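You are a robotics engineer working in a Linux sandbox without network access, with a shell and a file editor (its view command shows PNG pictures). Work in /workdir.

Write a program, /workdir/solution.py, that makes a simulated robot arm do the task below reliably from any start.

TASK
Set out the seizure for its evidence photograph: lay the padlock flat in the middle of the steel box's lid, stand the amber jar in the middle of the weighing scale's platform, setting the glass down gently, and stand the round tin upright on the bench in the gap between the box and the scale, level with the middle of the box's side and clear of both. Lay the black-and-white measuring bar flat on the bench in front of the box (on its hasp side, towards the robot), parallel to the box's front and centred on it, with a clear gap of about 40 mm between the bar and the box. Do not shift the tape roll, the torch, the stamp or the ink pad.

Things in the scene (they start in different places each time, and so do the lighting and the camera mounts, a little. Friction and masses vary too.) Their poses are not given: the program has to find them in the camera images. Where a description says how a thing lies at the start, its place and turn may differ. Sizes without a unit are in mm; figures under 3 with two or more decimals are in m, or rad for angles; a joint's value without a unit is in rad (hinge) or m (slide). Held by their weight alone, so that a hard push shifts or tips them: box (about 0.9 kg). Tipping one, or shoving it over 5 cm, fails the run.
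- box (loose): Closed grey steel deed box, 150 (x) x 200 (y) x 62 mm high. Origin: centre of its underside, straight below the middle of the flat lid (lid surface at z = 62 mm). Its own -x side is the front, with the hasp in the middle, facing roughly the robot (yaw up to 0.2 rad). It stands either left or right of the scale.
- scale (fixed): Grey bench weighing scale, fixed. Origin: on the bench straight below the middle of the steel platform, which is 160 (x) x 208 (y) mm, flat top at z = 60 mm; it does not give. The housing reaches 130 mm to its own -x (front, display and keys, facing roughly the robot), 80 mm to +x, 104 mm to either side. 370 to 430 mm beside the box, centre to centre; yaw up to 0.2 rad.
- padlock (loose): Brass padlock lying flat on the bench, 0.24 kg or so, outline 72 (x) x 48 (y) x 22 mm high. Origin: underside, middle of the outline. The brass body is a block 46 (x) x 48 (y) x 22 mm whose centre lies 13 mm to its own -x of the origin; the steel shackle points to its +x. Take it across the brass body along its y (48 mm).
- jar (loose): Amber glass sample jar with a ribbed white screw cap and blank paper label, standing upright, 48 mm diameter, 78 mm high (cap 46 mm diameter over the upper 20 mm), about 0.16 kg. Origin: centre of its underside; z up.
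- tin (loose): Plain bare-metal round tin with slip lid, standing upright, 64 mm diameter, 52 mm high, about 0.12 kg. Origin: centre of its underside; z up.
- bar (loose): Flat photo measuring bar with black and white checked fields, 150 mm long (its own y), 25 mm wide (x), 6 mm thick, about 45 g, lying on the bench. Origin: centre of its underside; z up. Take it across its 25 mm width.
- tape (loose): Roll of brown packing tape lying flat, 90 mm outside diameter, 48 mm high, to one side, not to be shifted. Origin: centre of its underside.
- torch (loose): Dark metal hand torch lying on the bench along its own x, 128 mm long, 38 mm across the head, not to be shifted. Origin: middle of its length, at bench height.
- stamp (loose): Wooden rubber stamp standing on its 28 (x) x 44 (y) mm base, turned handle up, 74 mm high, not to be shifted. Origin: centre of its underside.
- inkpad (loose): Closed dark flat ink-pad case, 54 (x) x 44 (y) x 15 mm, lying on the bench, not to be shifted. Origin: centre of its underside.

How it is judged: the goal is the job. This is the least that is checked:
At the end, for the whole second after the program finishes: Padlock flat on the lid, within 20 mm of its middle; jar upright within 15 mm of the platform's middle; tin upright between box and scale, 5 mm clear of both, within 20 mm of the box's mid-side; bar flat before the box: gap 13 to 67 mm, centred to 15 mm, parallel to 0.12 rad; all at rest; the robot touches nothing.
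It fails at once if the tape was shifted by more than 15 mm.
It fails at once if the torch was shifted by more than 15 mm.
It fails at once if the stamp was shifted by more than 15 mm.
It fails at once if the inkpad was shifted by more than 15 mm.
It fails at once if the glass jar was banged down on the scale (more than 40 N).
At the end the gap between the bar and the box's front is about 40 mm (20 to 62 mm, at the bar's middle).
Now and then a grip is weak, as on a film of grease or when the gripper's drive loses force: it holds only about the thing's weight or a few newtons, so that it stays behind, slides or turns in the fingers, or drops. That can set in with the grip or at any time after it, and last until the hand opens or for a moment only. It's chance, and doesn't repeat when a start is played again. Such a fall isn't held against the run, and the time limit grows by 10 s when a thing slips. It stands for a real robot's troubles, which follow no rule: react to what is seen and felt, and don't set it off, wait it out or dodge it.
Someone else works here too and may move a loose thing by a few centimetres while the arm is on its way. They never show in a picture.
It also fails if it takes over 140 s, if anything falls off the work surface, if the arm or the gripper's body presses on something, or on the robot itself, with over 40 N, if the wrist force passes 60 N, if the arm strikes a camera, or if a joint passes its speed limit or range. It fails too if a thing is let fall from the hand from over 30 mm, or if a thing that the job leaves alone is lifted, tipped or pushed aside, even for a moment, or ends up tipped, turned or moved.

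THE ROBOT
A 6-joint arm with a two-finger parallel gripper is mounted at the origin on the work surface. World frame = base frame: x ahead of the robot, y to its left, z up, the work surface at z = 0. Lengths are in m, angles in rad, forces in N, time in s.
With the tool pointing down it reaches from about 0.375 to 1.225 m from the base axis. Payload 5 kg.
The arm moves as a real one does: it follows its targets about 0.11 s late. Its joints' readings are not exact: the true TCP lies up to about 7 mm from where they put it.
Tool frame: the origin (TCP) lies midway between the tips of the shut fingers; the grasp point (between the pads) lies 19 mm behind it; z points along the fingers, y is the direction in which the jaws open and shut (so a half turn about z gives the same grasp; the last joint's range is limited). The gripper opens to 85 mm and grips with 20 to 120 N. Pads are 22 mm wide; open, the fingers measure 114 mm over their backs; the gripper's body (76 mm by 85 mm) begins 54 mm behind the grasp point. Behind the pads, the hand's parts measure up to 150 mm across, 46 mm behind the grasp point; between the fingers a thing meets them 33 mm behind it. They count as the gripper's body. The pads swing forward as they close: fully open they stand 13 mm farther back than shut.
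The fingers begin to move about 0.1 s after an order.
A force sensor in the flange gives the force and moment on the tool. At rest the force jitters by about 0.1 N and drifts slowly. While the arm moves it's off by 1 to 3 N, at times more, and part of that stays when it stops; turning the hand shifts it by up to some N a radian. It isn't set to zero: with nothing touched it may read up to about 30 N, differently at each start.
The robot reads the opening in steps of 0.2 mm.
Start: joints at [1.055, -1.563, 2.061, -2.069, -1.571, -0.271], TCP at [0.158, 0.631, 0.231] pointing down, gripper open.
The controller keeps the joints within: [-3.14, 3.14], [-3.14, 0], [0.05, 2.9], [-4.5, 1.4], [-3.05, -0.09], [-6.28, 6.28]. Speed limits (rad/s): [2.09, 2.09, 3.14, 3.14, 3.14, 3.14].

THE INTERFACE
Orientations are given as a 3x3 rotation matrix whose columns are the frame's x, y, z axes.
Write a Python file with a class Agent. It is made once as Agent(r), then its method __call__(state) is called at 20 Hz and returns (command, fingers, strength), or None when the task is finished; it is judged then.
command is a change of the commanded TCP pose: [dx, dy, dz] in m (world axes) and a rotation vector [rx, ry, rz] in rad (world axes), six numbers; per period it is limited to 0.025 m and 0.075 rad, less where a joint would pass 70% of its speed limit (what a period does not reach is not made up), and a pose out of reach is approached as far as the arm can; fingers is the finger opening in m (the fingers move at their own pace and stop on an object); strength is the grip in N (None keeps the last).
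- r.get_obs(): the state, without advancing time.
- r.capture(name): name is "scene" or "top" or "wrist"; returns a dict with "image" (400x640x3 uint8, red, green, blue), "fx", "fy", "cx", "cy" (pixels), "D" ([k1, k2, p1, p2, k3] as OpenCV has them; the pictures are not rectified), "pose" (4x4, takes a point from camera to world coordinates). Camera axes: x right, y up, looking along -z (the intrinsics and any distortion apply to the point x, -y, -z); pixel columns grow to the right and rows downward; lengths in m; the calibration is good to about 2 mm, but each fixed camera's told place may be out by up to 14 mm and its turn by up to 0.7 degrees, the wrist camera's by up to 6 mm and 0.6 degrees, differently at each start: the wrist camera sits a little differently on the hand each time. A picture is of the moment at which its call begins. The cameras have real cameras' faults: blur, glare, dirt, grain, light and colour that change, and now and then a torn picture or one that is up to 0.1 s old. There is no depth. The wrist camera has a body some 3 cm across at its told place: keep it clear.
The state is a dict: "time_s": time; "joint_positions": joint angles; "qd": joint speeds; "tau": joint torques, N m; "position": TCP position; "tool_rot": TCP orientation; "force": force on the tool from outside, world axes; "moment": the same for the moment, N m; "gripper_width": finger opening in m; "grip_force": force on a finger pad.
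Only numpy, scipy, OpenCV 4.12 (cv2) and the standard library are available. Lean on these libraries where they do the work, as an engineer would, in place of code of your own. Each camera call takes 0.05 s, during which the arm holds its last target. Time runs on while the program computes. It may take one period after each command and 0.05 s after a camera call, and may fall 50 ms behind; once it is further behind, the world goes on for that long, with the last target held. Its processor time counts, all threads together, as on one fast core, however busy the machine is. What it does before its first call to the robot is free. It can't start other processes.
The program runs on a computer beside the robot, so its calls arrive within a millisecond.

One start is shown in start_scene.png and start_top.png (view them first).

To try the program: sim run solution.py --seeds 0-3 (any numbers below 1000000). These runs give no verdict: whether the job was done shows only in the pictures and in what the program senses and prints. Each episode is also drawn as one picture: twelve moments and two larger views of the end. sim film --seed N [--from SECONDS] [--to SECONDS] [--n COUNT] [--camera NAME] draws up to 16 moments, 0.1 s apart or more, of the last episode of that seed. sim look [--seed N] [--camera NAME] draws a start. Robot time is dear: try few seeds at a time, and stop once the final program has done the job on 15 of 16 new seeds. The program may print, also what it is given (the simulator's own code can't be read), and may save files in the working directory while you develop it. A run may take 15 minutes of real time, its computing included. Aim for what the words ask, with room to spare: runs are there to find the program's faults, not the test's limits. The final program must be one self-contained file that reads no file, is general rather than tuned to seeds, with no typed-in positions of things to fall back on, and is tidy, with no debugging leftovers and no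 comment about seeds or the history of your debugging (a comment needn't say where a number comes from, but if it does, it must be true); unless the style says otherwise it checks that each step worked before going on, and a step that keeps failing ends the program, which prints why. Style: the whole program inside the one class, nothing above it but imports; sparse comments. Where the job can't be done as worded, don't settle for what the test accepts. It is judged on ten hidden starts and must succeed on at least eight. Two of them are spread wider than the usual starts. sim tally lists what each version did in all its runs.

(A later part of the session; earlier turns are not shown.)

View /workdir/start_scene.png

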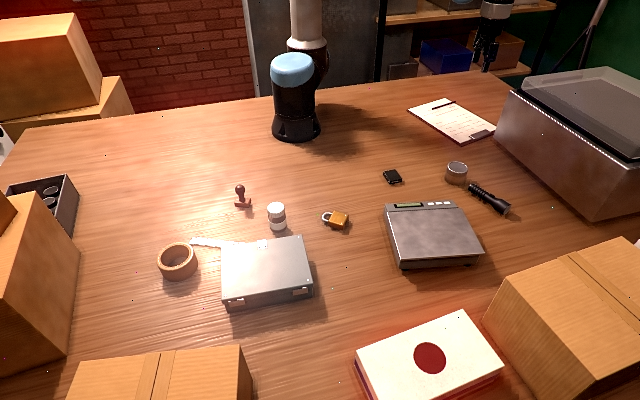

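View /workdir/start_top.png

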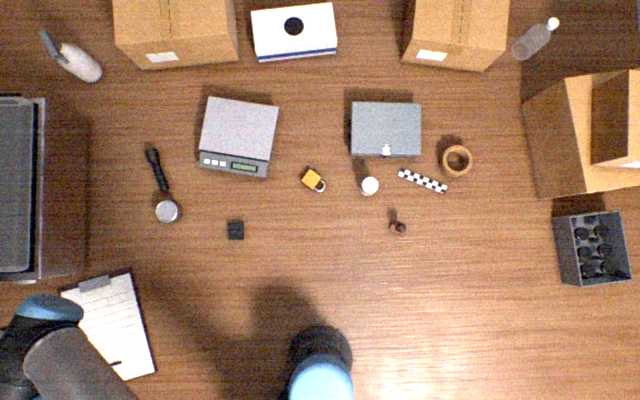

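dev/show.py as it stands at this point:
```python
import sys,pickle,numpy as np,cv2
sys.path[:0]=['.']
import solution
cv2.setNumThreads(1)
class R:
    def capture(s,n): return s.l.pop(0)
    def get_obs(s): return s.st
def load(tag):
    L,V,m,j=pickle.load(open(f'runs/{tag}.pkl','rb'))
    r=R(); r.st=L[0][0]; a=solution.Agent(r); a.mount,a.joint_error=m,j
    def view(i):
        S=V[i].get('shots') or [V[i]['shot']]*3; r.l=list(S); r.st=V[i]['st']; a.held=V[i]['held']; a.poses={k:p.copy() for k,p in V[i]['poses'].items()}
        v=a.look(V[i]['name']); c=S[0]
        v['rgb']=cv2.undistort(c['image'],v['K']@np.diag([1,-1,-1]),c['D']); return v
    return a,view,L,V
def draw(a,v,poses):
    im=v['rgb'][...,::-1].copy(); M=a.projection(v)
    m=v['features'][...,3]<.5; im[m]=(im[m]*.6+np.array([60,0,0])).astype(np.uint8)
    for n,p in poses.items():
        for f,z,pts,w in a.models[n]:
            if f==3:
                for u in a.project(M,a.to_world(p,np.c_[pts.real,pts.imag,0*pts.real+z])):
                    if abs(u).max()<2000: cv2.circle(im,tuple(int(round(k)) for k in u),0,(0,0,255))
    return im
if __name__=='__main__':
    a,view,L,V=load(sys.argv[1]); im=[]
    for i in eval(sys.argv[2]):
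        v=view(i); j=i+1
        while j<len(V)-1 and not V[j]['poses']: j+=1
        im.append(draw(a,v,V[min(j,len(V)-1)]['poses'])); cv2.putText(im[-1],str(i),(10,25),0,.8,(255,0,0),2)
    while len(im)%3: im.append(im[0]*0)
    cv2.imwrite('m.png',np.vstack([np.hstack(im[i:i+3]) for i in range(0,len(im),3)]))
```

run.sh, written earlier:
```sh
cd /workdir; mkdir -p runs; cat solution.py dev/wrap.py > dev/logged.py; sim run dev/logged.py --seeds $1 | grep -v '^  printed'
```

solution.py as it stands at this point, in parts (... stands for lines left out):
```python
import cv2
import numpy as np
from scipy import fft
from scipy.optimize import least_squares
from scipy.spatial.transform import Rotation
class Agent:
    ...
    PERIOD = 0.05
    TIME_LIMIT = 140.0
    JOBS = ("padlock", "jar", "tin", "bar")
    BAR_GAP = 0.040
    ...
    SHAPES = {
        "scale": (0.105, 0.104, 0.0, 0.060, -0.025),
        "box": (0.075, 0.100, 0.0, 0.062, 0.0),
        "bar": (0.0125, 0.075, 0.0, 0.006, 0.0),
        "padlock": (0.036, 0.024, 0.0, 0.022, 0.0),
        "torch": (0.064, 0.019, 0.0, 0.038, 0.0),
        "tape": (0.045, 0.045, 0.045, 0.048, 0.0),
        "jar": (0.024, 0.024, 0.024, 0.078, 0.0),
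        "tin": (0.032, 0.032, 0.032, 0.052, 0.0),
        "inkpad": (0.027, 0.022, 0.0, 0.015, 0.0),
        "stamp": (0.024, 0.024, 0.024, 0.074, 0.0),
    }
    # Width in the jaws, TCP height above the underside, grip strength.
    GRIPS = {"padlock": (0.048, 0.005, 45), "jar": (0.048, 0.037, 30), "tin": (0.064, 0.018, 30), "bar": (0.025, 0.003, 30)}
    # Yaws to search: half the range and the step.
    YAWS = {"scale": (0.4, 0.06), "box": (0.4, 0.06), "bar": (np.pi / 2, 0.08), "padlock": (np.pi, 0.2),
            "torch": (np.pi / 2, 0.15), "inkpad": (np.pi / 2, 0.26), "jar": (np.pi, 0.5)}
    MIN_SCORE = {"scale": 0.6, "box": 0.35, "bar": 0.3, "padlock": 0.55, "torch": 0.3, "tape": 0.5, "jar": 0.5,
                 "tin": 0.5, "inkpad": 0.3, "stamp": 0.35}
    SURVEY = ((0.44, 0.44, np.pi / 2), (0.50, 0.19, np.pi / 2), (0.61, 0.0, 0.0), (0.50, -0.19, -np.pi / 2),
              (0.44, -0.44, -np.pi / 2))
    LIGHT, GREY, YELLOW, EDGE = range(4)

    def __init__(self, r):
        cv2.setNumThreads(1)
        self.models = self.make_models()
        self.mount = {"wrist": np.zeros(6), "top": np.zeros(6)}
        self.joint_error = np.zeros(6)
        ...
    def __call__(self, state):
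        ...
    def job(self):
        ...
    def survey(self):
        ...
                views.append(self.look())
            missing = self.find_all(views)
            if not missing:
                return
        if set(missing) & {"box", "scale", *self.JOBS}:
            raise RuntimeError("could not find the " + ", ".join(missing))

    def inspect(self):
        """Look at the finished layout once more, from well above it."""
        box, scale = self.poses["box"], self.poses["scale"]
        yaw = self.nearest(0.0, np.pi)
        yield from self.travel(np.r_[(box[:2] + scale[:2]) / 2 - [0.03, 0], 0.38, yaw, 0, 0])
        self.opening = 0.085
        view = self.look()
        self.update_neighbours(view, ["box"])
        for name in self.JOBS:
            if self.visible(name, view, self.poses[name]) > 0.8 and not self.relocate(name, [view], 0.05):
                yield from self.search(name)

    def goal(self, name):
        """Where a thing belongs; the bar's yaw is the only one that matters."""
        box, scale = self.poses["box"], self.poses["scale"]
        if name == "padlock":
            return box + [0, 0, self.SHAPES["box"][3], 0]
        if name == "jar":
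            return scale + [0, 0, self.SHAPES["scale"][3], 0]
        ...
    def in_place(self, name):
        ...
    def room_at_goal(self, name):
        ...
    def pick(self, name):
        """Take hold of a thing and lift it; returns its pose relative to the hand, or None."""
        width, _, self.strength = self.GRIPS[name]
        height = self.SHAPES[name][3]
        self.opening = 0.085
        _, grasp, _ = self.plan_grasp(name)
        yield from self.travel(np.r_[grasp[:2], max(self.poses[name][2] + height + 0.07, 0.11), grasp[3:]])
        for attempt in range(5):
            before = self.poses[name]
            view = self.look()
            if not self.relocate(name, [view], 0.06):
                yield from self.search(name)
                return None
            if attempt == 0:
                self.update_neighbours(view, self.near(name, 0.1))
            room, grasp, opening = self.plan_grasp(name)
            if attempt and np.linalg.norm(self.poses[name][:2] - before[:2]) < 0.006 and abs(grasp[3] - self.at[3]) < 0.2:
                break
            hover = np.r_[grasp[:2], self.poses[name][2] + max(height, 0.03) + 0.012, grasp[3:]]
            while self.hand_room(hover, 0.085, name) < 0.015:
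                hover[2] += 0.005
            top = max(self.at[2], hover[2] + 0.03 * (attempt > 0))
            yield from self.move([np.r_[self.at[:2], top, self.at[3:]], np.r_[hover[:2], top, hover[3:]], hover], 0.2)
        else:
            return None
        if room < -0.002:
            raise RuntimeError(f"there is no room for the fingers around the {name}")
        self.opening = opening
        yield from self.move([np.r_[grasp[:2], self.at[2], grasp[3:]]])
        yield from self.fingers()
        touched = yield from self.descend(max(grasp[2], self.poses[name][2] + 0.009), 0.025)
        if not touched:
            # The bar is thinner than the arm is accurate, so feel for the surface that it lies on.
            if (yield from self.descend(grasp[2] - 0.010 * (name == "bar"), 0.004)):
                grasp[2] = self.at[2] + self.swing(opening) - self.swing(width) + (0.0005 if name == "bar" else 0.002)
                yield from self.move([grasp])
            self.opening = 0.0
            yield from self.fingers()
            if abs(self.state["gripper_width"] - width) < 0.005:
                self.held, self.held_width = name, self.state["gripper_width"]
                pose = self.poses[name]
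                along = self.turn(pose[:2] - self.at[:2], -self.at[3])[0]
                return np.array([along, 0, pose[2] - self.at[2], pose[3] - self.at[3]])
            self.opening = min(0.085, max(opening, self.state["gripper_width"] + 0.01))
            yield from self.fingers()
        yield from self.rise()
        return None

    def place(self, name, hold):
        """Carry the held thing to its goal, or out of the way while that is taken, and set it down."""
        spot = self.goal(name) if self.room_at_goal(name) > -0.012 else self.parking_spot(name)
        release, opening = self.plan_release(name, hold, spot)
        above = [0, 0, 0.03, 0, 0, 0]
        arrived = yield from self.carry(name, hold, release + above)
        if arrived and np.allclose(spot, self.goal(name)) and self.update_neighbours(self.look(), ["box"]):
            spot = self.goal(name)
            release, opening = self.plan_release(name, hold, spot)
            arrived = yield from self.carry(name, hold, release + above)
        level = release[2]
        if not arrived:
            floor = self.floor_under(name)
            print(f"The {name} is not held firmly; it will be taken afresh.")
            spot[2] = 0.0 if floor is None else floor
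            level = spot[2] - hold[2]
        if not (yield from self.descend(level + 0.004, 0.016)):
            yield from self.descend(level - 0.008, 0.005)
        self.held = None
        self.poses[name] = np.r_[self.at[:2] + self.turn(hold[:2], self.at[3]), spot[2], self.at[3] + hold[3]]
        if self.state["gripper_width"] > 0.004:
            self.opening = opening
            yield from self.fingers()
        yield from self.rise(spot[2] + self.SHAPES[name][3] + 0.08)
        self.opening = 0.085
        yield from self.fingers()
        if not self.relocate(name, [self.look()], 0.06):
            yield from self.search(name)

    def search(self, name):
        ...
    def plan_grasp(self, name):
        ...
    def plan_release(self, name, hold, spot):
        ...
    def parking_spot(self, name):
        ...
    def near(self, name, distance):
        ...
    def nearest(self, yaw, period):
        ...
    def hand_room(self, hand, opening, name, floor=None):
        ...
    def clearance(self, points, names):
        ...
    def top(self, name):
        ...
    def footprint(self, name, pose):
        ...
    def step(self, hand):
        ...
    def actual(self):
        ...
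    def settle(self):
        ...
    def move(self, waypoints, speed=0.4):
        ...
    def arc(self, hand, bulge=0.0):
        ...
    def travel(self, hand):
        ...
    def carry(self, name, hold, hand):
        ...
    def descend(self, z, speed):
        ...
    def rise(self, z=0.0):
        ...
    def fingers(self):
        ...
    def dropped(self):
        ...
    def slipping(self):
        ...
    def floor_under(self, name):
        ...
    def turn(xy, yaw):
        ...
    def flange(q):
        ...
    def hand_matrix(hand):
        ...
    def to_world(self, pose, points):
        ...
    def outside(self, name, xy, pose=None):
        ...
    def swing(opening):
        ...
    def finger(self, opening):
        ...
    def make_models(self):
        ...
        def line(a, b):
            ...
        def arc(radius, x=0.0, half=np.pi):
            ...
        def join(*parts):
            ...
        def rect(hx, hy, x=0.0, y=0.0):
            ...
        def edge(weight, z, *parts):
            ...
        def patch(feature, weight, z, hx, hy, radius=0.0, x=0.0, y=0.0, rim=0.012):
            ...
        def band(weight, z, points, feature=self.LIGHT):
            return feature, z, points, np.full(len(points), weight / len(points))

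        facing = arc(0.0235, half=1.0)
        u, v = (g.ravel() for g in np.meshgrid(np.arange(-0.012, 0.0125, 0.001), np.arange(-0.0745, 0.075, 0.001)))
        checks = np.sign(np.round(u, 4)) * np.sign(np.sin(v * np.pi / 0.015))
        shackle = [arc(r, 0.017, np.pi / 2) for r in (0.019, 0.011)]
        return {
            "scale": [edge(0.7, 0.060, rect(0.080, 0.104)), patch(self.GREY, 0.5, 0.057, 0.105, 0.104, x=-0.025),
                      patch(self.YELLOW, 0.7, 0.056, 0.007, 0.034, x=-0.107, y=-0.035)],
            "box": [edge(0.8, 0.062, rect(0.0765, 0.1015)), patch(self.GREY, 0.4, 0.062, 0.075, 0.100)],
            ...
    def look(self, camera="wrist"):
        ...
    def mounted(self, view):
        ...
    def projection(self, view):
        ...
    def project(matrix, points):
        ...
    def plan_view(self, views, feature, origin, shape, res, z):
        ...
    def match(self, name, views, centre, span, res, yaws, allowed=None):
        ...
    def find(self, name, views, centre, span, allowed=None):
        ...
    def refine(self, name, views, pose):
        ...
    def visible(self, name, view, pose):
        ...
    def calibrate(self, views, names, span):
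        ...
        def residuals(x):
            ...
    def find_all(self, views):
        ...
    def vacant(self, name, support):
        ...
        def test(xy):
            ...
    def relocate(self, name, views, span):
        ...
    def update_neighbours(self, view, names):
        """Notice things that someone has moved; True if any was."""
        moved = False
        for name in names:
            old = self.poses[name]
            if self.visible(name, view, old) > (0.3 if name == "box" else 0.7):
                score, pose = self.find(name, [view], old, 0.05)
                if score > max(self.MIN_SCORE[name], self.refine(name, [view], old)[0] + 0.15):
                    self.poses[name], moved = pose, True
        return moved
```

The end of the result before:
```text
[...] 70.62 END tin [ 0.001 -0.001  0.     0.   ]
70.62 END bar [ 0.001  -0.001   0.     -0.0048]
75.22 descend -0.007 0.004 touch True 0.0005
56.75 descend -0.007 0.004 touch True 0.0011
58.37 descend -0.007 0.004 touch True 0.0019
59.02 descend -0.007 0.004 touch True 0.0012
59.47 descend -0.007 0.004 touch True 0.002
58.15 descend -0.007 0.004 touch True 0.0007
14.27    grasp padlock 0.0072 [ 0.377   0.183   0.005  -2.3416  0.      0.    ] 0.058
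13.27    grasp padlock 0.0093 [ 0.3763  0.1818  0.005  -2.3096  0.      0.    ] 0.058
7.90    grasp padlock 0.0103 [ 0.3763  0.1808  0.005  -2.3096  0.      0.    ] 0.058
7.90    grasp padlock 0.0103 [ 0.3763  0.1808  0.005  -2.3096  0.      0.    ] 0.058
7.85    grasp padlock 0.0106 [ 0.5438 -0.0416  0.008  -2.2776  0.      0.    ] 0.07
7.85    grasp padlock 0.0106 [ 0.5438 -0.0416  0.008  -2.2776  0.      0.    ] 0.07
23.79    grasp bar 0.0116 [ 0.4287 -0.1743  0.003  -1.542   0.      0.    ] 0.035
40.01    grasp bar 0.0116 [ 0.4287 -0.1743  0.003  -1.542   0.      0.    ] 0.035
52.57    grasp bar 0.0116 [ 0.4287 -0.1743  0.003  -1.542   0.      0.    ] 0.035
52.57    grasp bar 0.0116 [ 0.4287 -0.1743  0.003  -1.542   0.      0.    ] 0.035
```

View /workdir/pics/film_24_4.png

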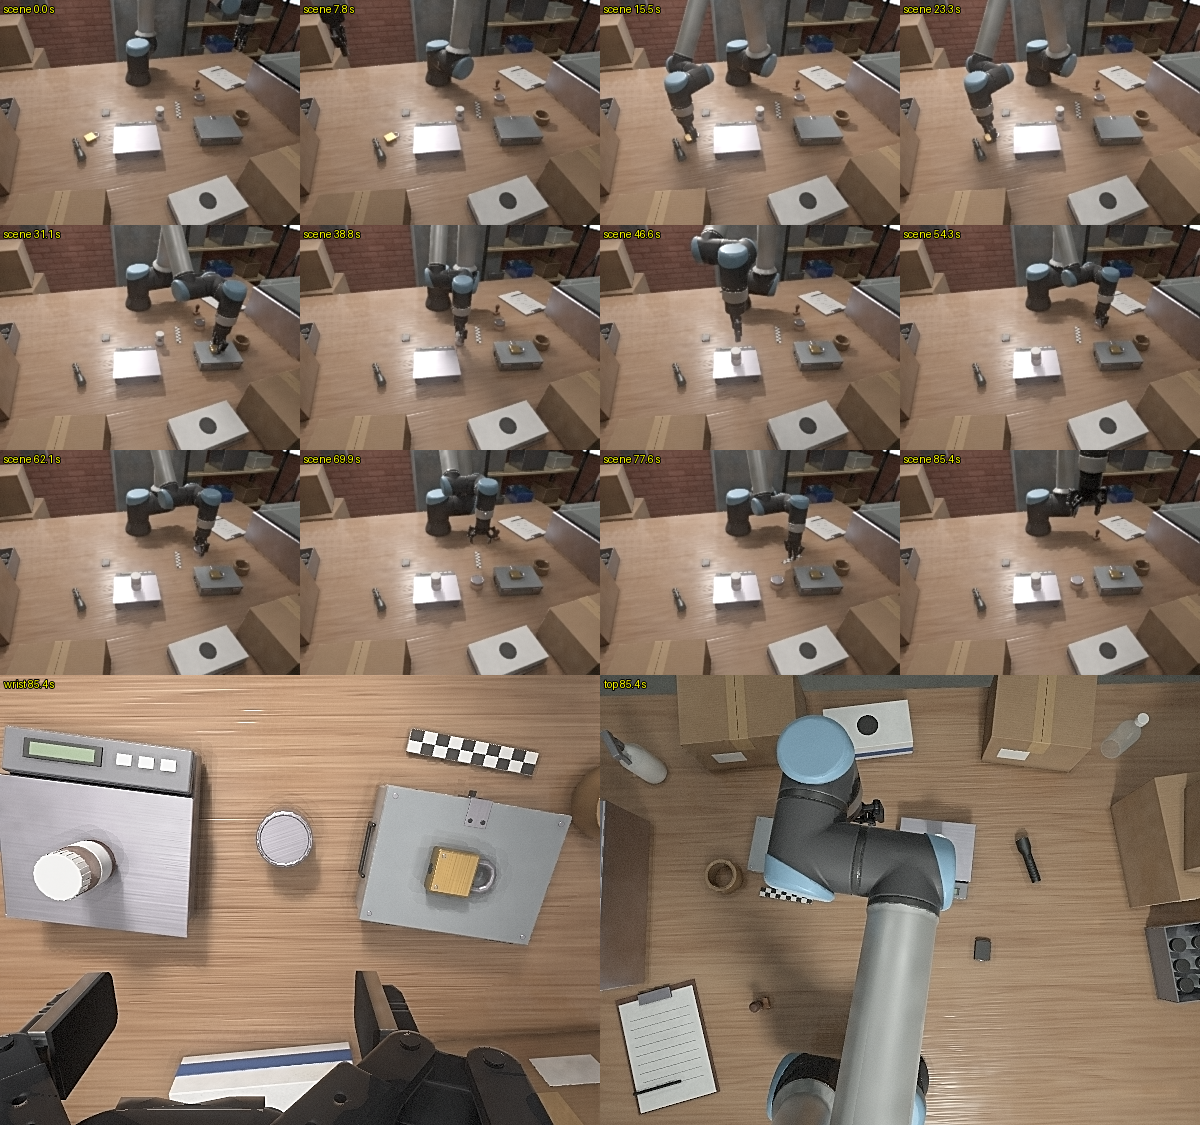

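```bash
cd /workdir; head -20 runs/4459.txt; grep look runs/4459.txt | tail -3; python3 dev/show.py 4459 '[0,2,3,4,5,8,9,10,len(V)-1]'
```

View /workdir/m.png

```text
0.00 look 0 [0.1575 0.6306 0.2313 1.326  0.     0.    ]
1.60 look 1 [0.44   0.44   0.41   1.5708 0.     0.    ]
2.90 look 2 [0.5    0.19   0.41   1.5708 0.     0.    ]
4.75 look 3 [0.61 0.   0.41 0.   0.   0.  ]
6.60 look 4 [ 0.5    -0.19    0.41   -1.5708  0.      0.    ]
7.85 look 5 [ 0.44   -0.44    0.41   -1.5708  0.      0.    ]
7.85    find scale 0.9168 [0.633  0.1065 0.     0.1392] d [  3.  106.5]
7.85    find box 0.5456 [ 0.6225 -0.291   0.     -0.1104] d [  -7.5 -291. ]
7.85    find bar 0.5254 [ 0.466  -0.038   0.     -0.3328] d [ 26. -38.]
7.85    find padlock 0.9085 [ 0.513  0.304  0.    -1.736] d [ 73. 304.]
7.85    find torch 0.4509 [ 0.557 -0.443  0.    -0.198] d [ 117. -443.]
7.85    find tape 0.7394 [0.598 0.46  0.    0.   ] d [158. 460.]
7.85    find jar 0.6381 [ 0.478 -0.323  0.     2.42 ] d [  38. -323.]
7.85    find tin 0.9182 [0.442 0.144 0.    0.   ] d [  2. 144.]
7.85    find inkpad 0.5403 [ 0.312  -0.199   0.      0.0832] d [-128. -199.]
7.85    find stamp 0.5572 [0.348 0.217 0.    0.   ] d [-92. 217.]
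7.85 missing [] [ 1.4728  0.227  -0.6891  2.0765  2.1566 -1.7255] [0.     0.2133 0.3679 0.2492 0.3053 0.    ]
7.85    grasp padlock 0.0653 [ 0.5104  0.3117  0.005  -1.736   0.      0.    ] 0.07
7.85    grasp jar 0.0342 [ 0.4796 -0.3183  0.037  -0.5236  0.      0.    ] 0.07
7.85    grasp tin 0.0323 [ 0.4366  0.1446  0.018  -2.8798  0.      0.    ] 0.085
62.72 look 20 [ 0.5044 -0.2635  0.0398 -1.6812 -0.0308 -0.2783]
67.87 look 21 [ 0.5044 -0.2635  0.12   -1.6812  0.      0.    ]
69.83 look 22 [ 0.6048 -0.0833  0.38   -3.1416  0.      0.    ]
```

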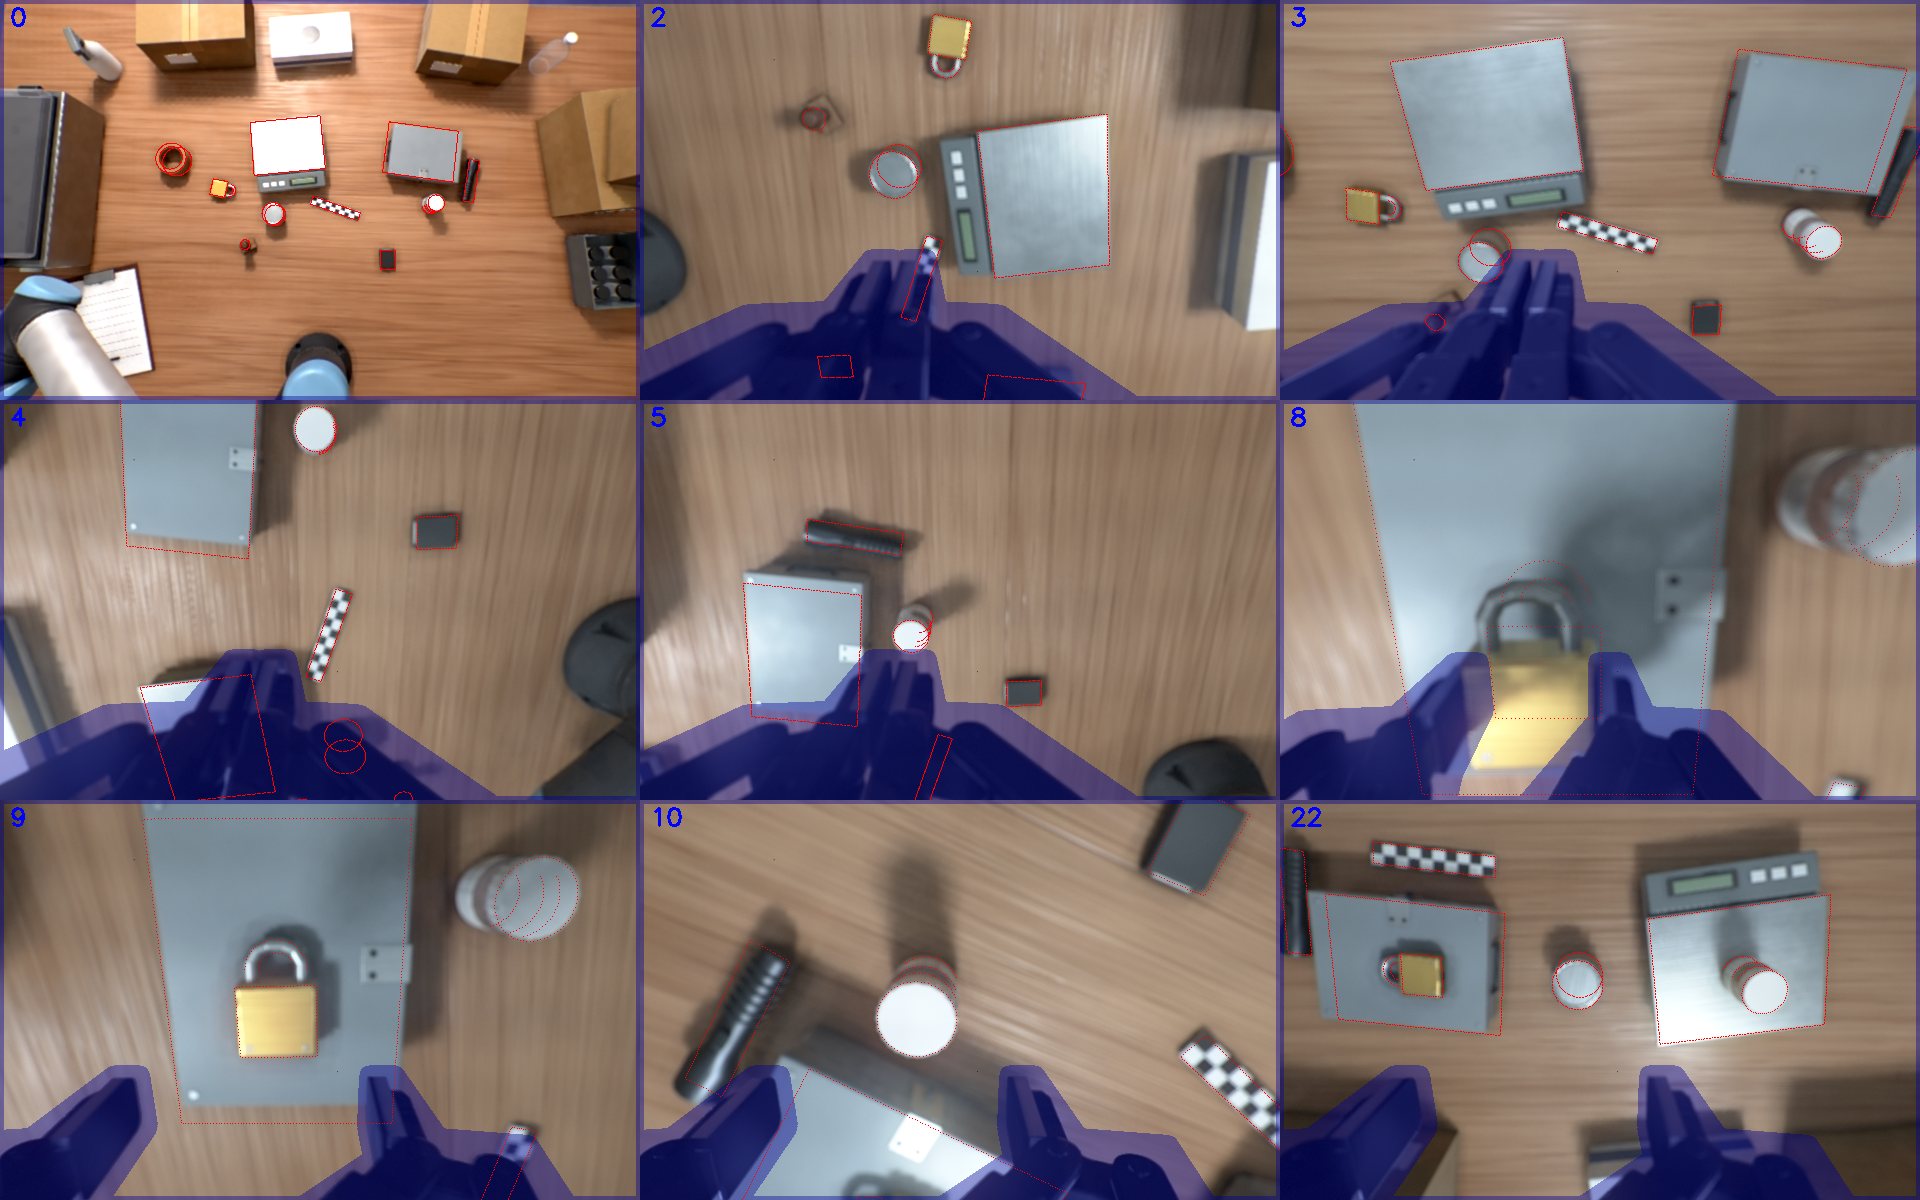

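```bash
cd /workdir; python3 - <<'E'
s=open('solution.py').read()
def cut(a,b,new):
    global s
    i=s.index(a); j=s.index(b,i); s=s[:i]+new+s[j:]
cut('            "box": [edge(','            "bar": [(','''            "box": [edge(0.8, 0.062, rect(0.0765, 0.1015)), edge(0.6, 0.001, rect(0.075, 0.100)),
                    edge(0.12, 0.063, rect(0.013, 0.012, -0.064)),
                    patch(self.GREY, 0.3, 0.062, 0.0765, 0.1015), patch(self.GREY, 0.3, 0.001, 0.075, 0.100)],
''')
s=s.replace('''x=-0.107, y=-0.035)],''','''x=-0.107, y=-0.035),
                      edge(0.2, 0.056, *[rect(0.006, 0.008, -0.107, y) for y in (0.027, 0.050, 0.073)])],''')
cut("    SURVEY = (","    LIGHT, GREY",'''    # Hand x, y and yaw for the first look round.
    SURVEY = ((0.44, 0.44, np.pi / 2), (0.47, 0.20, np.pi / 2), (0.59, 0.19, 0.0), (0.59, -0.17, 0.0),
              (0.47, -0.20, -np.pi / 2), (0.44, -0.44, -np.pi / 2))
''')
cut("    def inspect(","    def goal(",'''    def inspect(self):
        """Look at the finished layout once more, with the camera over the box's lid."""
        box, scale = self.poses["box"], self.poses["scale"]
        yaw = self.nearest(box[3], np.pi)
        camera = box[:2] + 0.2 * (scale[:2] - box[:2])
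        self.opening = 0.085
        yield from self.travel(np.r_[camera - self.turn([0.03, -0.02], yaw), 0.42, yaw, 0, 0])
        view = self.look()
        self.update_neighbours(view, ["box"])
        for name in self.JOBS:
            if self.visible(name, view, self.poses[name]) > 0.8 and not self.relocate(name, [view], 0.05):
                yield from self.search(name)

''')
cut("            if self.visible(name, view, old) >","        return moved",'''            share = self.visible(name, view, old)
            if share > (0.3 if name == "box" else 0.7):
                score, pose = self.find(name, [view], old, 0.05)
                margin = 0.04 if name == "box" and share > 0.9 else 0.15
                if score > max(self.MIN_SCORE[name], self.refine(name, [view], old)[0] + margin):
                    self.poses[name], moved = pose, True
''')
s=s.replace('''        if not self.relocate(name, [self.look()], 0.06):
            yield from self.search(name)

    def search''','''        view = self.look()
        self.update_neighbours(view, ["box"])
        if not self.relocate(name, [view], 0.06):
            yield from self.search(name)

    def search''')
s=s.replace('"box": 0.35','"box": 0.45')
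open('solution.py','w').write(s)
E
cat > dev/t2.py <<'E'
import sys,glob; sys.path[:0]=['dev']
from show import *
np.set_printoptions(precision=1,suppress=True,linewidth=200)
for f in sorted(glob.glob('runs/*.pkl')):
    tag=f[5:-4]; a,view,L,V=load(tag); old=V[-1]['poses']['box']
    n=[i for i in range(len(V)) if not V[i]['poses']]
    views=[view(i) for i in n]; a.mount={k:np.zeros(6) for k in a.mount}; a.joint_error=np.zeros(6)
    a.find_all(views); P=a.poses; print(tag,'box change',(P['box']-old)*1000, a.refine('box',views,P['box'])[0],a.mount['wrist']*1000,a.joint_error*1000)
    for name in ('box','scale'):
      o=[]
      for i in range(len(V)):
        v=view(i); sh=a.visible(name,v,P[name])
        if sh>.3:
            s,p=a.find(name,[v],P[name],.05); d=(p-P[name])*1000; o.append(f"{i}:{sh:.2f} s{s:.2f}({d[0]:.0f},{d[1]:.0f},{d[3]:.0f})")
      print('  ',name,' '.join(o))
E
python3 dev/t2.py
```

```text
2278 box change [0.9 0.8 0.  0. ] 1.033884048461914 [ 3.7  1.  -1.1  0.8 -3.6 -3. ] [0.  0.6 1.6 1.3 0.2 0. ]
   box 0:1.00 s1.05(-2,0,0) 3:1.00 s1.04(-2,0,0) 4:0.70 s0.88(0,3,10) 5:0.65 s0.90(0,0,0) 8:0.39 s0.38(1,0,-29) 9:0.90 s0.73(0,1,0) 20:0.31 s0.33(-35,-3,12) 24:0.45 s0.54(0,1,10) 25:1.00 s0.94(-3,1,10)
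   scale 0:1.00 s1.26(0,0,-2) 1:0.65 s0.57(4,18,10) 2:1.00 s1.27(0,0,0) 3:1.00 s1.08(0,0,-2) 12:0.66 s0.75(0,0,0) 13:0.99 s1.04(0,2,0) 25:0.60 s0.76(0,0,0)
3503 box change [0.3 1.  0.  0. ] 1.0940525531768799 [ 0.1 -3.3  0.3 -4.4 -0.  -0.6] [ 0.  -0.1  0.5  0.6 -0.5  0. ]
   box 0:1.00 s0.98(1,0,12) 3:1.00 s1.11(0,0,0) 4:0.92 s1.15(0,0,2) 8:0.62 s0.54(0,0,12) 9:0.83 s0.89(0,0,2) 17:0.37 s0.57(0,0,0) 21:0.46 s0.61(3,3,22) 22:1.00 s0.94(0,0,0)
   scale 0:1.00 s0.76(1,0,0) 1:0.87 s1.12(0,2,-10) 2:0.72 s1.03(0,0,0) 3:0.78 s1.11(-1,0,0) 12:0.71 s0.48(1,3,0) 13:0.92 s1.18(-1,3,10) 22:1.00 s1.23(0,2,10)
392 box change [-0.9 -0.3  0.   9.6] 1.0538244247436523 [ 1.4  0.  -0.1  1.5 -1.1  4.6] [ 0.   0.3  0.3  0.3 -0.5  0. ]
   box 0:1.00 s1.04(0,-2,0) 1:0.57 s0.63(1,-2,0) 2:1.00 s1.09(0,0,0) 3:1.00 s1.09(0,0,0) 8:0.44 s0.41(6,-53,-48) 9:0.90 s0.62(1,0,-10) 21:0.46 s0.56(3,-8,0) 22:1.00 s1.02(0,0,0)
   scale 0:1.00 s1.16(0,0,0) 3:1.00 s0.86(-2,-2,0) 4:0.74 s1.06(0,0,0) 5:0.53 s0.58(0,-12,-10) 12:0.67 s0.98(-4,0,-10) 13:0.93 s1.05(-2,0,0) 22:1.00 s0.87(-2,-2,0)
4459 box change [ -2.2 -15.4   0.    0. ] 0.8509750962257385 [ 1.5  1.4 -0.  -0.   1.4 -1.5] [0.  0.7 1.1 1.  0.1 0. ]
   box 0:1.00 s1.08(-3,-2,19) 3:0.97 s0.74(-2,-2,19) 4:0.65 s0.74(1,15,0) 5:0.66 s0.69(0,0,0) 8:0.45 s0.46(-27,-2,10) 9:0.68 s0.51(-2,1,0) 21:0.33 s0.50(-2,-2,10) 22:1.00 s0.80(-2,-5,0)
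   scale 0:1.00 s1.14(0,-2,0) 1:0.49 s0.44(0,29,0) 2:1.00 s1.09(0,0,10) 3:1.00 s1.12(0,0,0) 12:0.72 s0.66(-3,-1,10) 13:0.93 s1.08(-4,-4,-10) 17:0.36 s0.71(-6,-3,10) 22:1.00 s1.04(-2,-1,10)
628 box change [-0.5  0.1  0.  -9.6] 1.0177013874053955 [ 0.3  3.   1.3 -1.3  2.2  1.2] [ 0.   0.6  1.   1.1 -0.   0. ]
   box 0:1.00 s1.07(-2,0,0) 1:0.63 s0.77(0,-2,10) 2:1.00 s1.03(0,0,0) 3:1.00 s0.92(0,0,10) 8:0.56 s0.50(0,-2,-29) 9:0.88 s0.74(-2,2,0) 21:0.45 s0.47(-2,0,0) 22:1.00 s1.01(0,2,0)
   scale 0:1.00 s1.36(2,0,0) 3:1.00 s1.16(0,0,0) 4:0.98 s1.22(0,0,0) 5:0.57 s0.39(-8,-49,0) 12:0.70 s0.86(0,0,0) 13:0.94 s1.03(0,0,0) 22:0.66 s0.88(2,12,0)
7525 box change [-0.7  1.   0.   0. ] 1.1159921884536743 [ 3.2 -0.6  0.1  1.3  0.5 -1.1] [0.  0.2 0.6 0.7 0.4 0. ]
   box 0:1.00 s1.16(0,2,10) 2:0.34 s0.32(1,29,0) 3:1.00 s1.04(0,0,0) 4:0.83 s1.07(1,0,0) 8:0.64 s0.56(-2,5,10) 9:0.85 s0.70(0,3,10) 21:0.46 s0.49(1,-10,0) 22:1.00 s0.90(1,-1,0)
   scale 0:1.00 s0.97(0,0,0) 1:0.86 s1.24(0,0,0) 2:0.68 s1.08(1,-1,-12) 3:0.78 s1.12(1,-2,-10) 12:0.72 s0.64(-3,-2,-2) 13:0.92 s1.05(-3,3,10) 17:0.32 s0.77(-6,2,0) 22:1.00 s1.19(1,2,0)
8141 box change [-0.6 -0.   0.   0. ] 0.9997591972351074 [ 0.8 -0.1 -2.8  0.7  0.2 -1.2] [0.  0.7 1.  0.6 0.6 0. ]
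   box 0:1.00 s1.03(0,0,0) 1:0.95 s1.02(1,0,0) 2:0.74 s0.90(0,-17,0) 3:0.85 s0.89(-2,0,0) 8:0.56 s0.43(0,-2,0) 9:0.88 s0.60(-2,0,-10) 21:0.32 s0.45(-2,3,0) 22:1.00 s1.08(0,2,0)
   scale 0:1.00 s1.35(0,-2,0) 2:0.42 s0.31(9,30,19) 3:1.00 s1.11(0,-2,0) 4:0.95 s1.01(0,0,0) 12:0.68 s0.78(-3,0,0) 13:0.93 s0.85(-1,0,0) 22:1.00 s0.99(1,-2,0)
8373 box change [ 0.5 -1.   0.   0. ] 1.0284030437469482 [ 1.5  2.2  0.1  2.8 -0.5 -2.3] [ 0.   0.2  0.3  0.2 -0.5  0. ]
   box 0:1.00 s0.93(0,0,0) 1:0.48 s0.58(0,2,0) 2:1.00 s1.05(0,0,0) 3:1.00 s1.07(0,0,0) 8:0.40 s0.40(-33,-14,10) 9:0.90 s0.60(-3,0,-10) 21:0.45 s0.45(-9,-5,-110) 22:1.00 s0.96(-3,2,0)
   scale 0:1.00 s1.28(0,-0,0) 3:1.00 s1.10(0,-0,2) 4:0.68 s0.80(-1,-0,0) 5:0.65 s0.61(5,-2,10) 12:0.69 s0.93(-6,-2,10) 13:0.93 s1.03(-5,-2,2) 22:0.67 s0.69(1,13,2)
```

```bash
cd /workdir; sed -i 's/margin = 0.04 if name == "box" and share > 0.9 else 0.15/margin = 0.15 if name != "box" else 0.04 if share > 0.95 else 0.25/' solution.py
cat > dev/finals.py <<'E'
import sys; sys.path[:0]=['dev']
from show import *
im=[]
for tag in sys.argv[1:]:
    a,view,L,V=load(tag); v=view(len(V)-1); P=dict(a.poses)
    for n in a.JOBS: P[n]=a.goal(n)
    P['padlock'][3]=a.poses['padlock'][3]
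    im.append(draw(a,v,P)); cv2.putText(im[-1],tag,(10,25),0,.8,(255,0,0),2)
while len(im)%3: im.append(im[0]*0)
cv2.imwrite('m.png',np.vstack([np.hstack(im[i:i+3]) for i in range(0,len(im),3)]))
E
sh dev/run.sh 7,20-27 2>&1 | tee /tmp/out.txt | grep -v drawn; python3 dev/finals.py $(grep -o 'tag [0-9]*' /tmp/out.txt | cut -c5-)
```

View /workdir/m.png

```text
seed 7: ran (75.93 s, 4.13 s of it while the program computed)
  peaks (forces smoothed over 0.04 s; joint_speed as a share of its limit): {'wrist_N': 11.94, 'joint_speed': 0.52}
    tag 4459
    Done: all four things are in place.
seed 20: ran (16.81 s, 3.51 s of it while the program computed)
  peaks (forces smoothed over 0.04 s; joint_speed as a share of its limit): {'wrist_N': 2.11, 'joint_speed': 0.42}; upsets: ['padlock was moved 26 mm at 13.7 s']
    tag 17679
    Stopped: there is no room for the fingers around the padlock
seed 21: ran (75.23 s, 4.23 s of it while the program computed)
  peaks (forces smoothed over 0.04 s; joint_speed as a share of its limit): {'wrist_N': 14.03, 'joint_speed': 0.44}
    tag 10417
    Done: all four things are in place.
seed 22: ran (75.19 s, 4.04 s of it while the program computed)
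  peaks (forces smoothed over 0.04 s; joint_speed as a share of its limit): {'wrist_N': 20.9, 'joint_speed': 0.52}
    tag 6758
    Done: all four things are in place.
seed 23: ran (81.9 s, 4.45 s of it while the program computed)
  peaks (forces smoothed over 0.04 s; joint_speed as a share of its limit): {'wrist_N': 17.79, 'joint_speed': 0.46}; upsets: ['padlock was moved 27 mm at 15.1 s']
    tag 21480
    The tin is not held firmly; it will be taken afresh.
    Done: all four things are in place.
seed 24: ran (69.73 s, 4.38 s of it while the program computed)
  peaks (forces smoothed over 0.04 s; joint_speed as a share of its limit): {'wrist_N': 14.14, 'joint_speed': 0.52}; upsets: ['padlock was moved 35 mm at 13.7 s']
    tag 2857
    Done: all four things are in place.
seed 25: ran (76.77 s, 4.92 s of it while the program computed)
  peaks (forces smoothed over 0.04 s; joint_speed as a share of its limit): {'wrist_N': 12.2, 'joint_speed': 0.62}
    tag 1550
    Done: all four things are in place.
seed 26: stopped at 90.97 s: the force at the wrist passed 60 N (90.97 s, 4.87 s of it while the program computed)
  peaks (forces smoothed over 0.04 s; joint_speed as a share of its limit): {'wrist_N': 68.41, 'joint_speed': 0.42}
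    tag 8948
    The padlock is not held firmly; it will be taken afresh.
    The padlock is not held firmly; it will be taken afresh.
seed 27: ran (70.64 s, 5.44 s of it while the program computed)
  peaks (forces smoothed over 0.04 s; joint_speed as a share of its limit): {'wrist_N': 13.46, 'joint_speed': 0.53}; upsets: ['padlock was moved 32 mm at 13.3 s']
    tag 4654
    Stopped: the padlock is still not in place after five tries
9 run
Traceback (most recent call last):
  File "/workdir/dev/finals.py", line 5, in <module>
    a,view,L,V=load(tag); v=view(len(V)-1); P=dict(a.poses)
               ~~~~^^^^^
  File "/workdir/dev/show.py", line 9, in load
    L,V,m,j=pickle.load(open(f'runs/{tag}.pkl','rb'))
                        ~~~~^^^^^^^^^^^^^^^^^^^^^^^^
FileNotFoundError: [Errno 2] No such file or directory: 'runs/8948.pkl'
```

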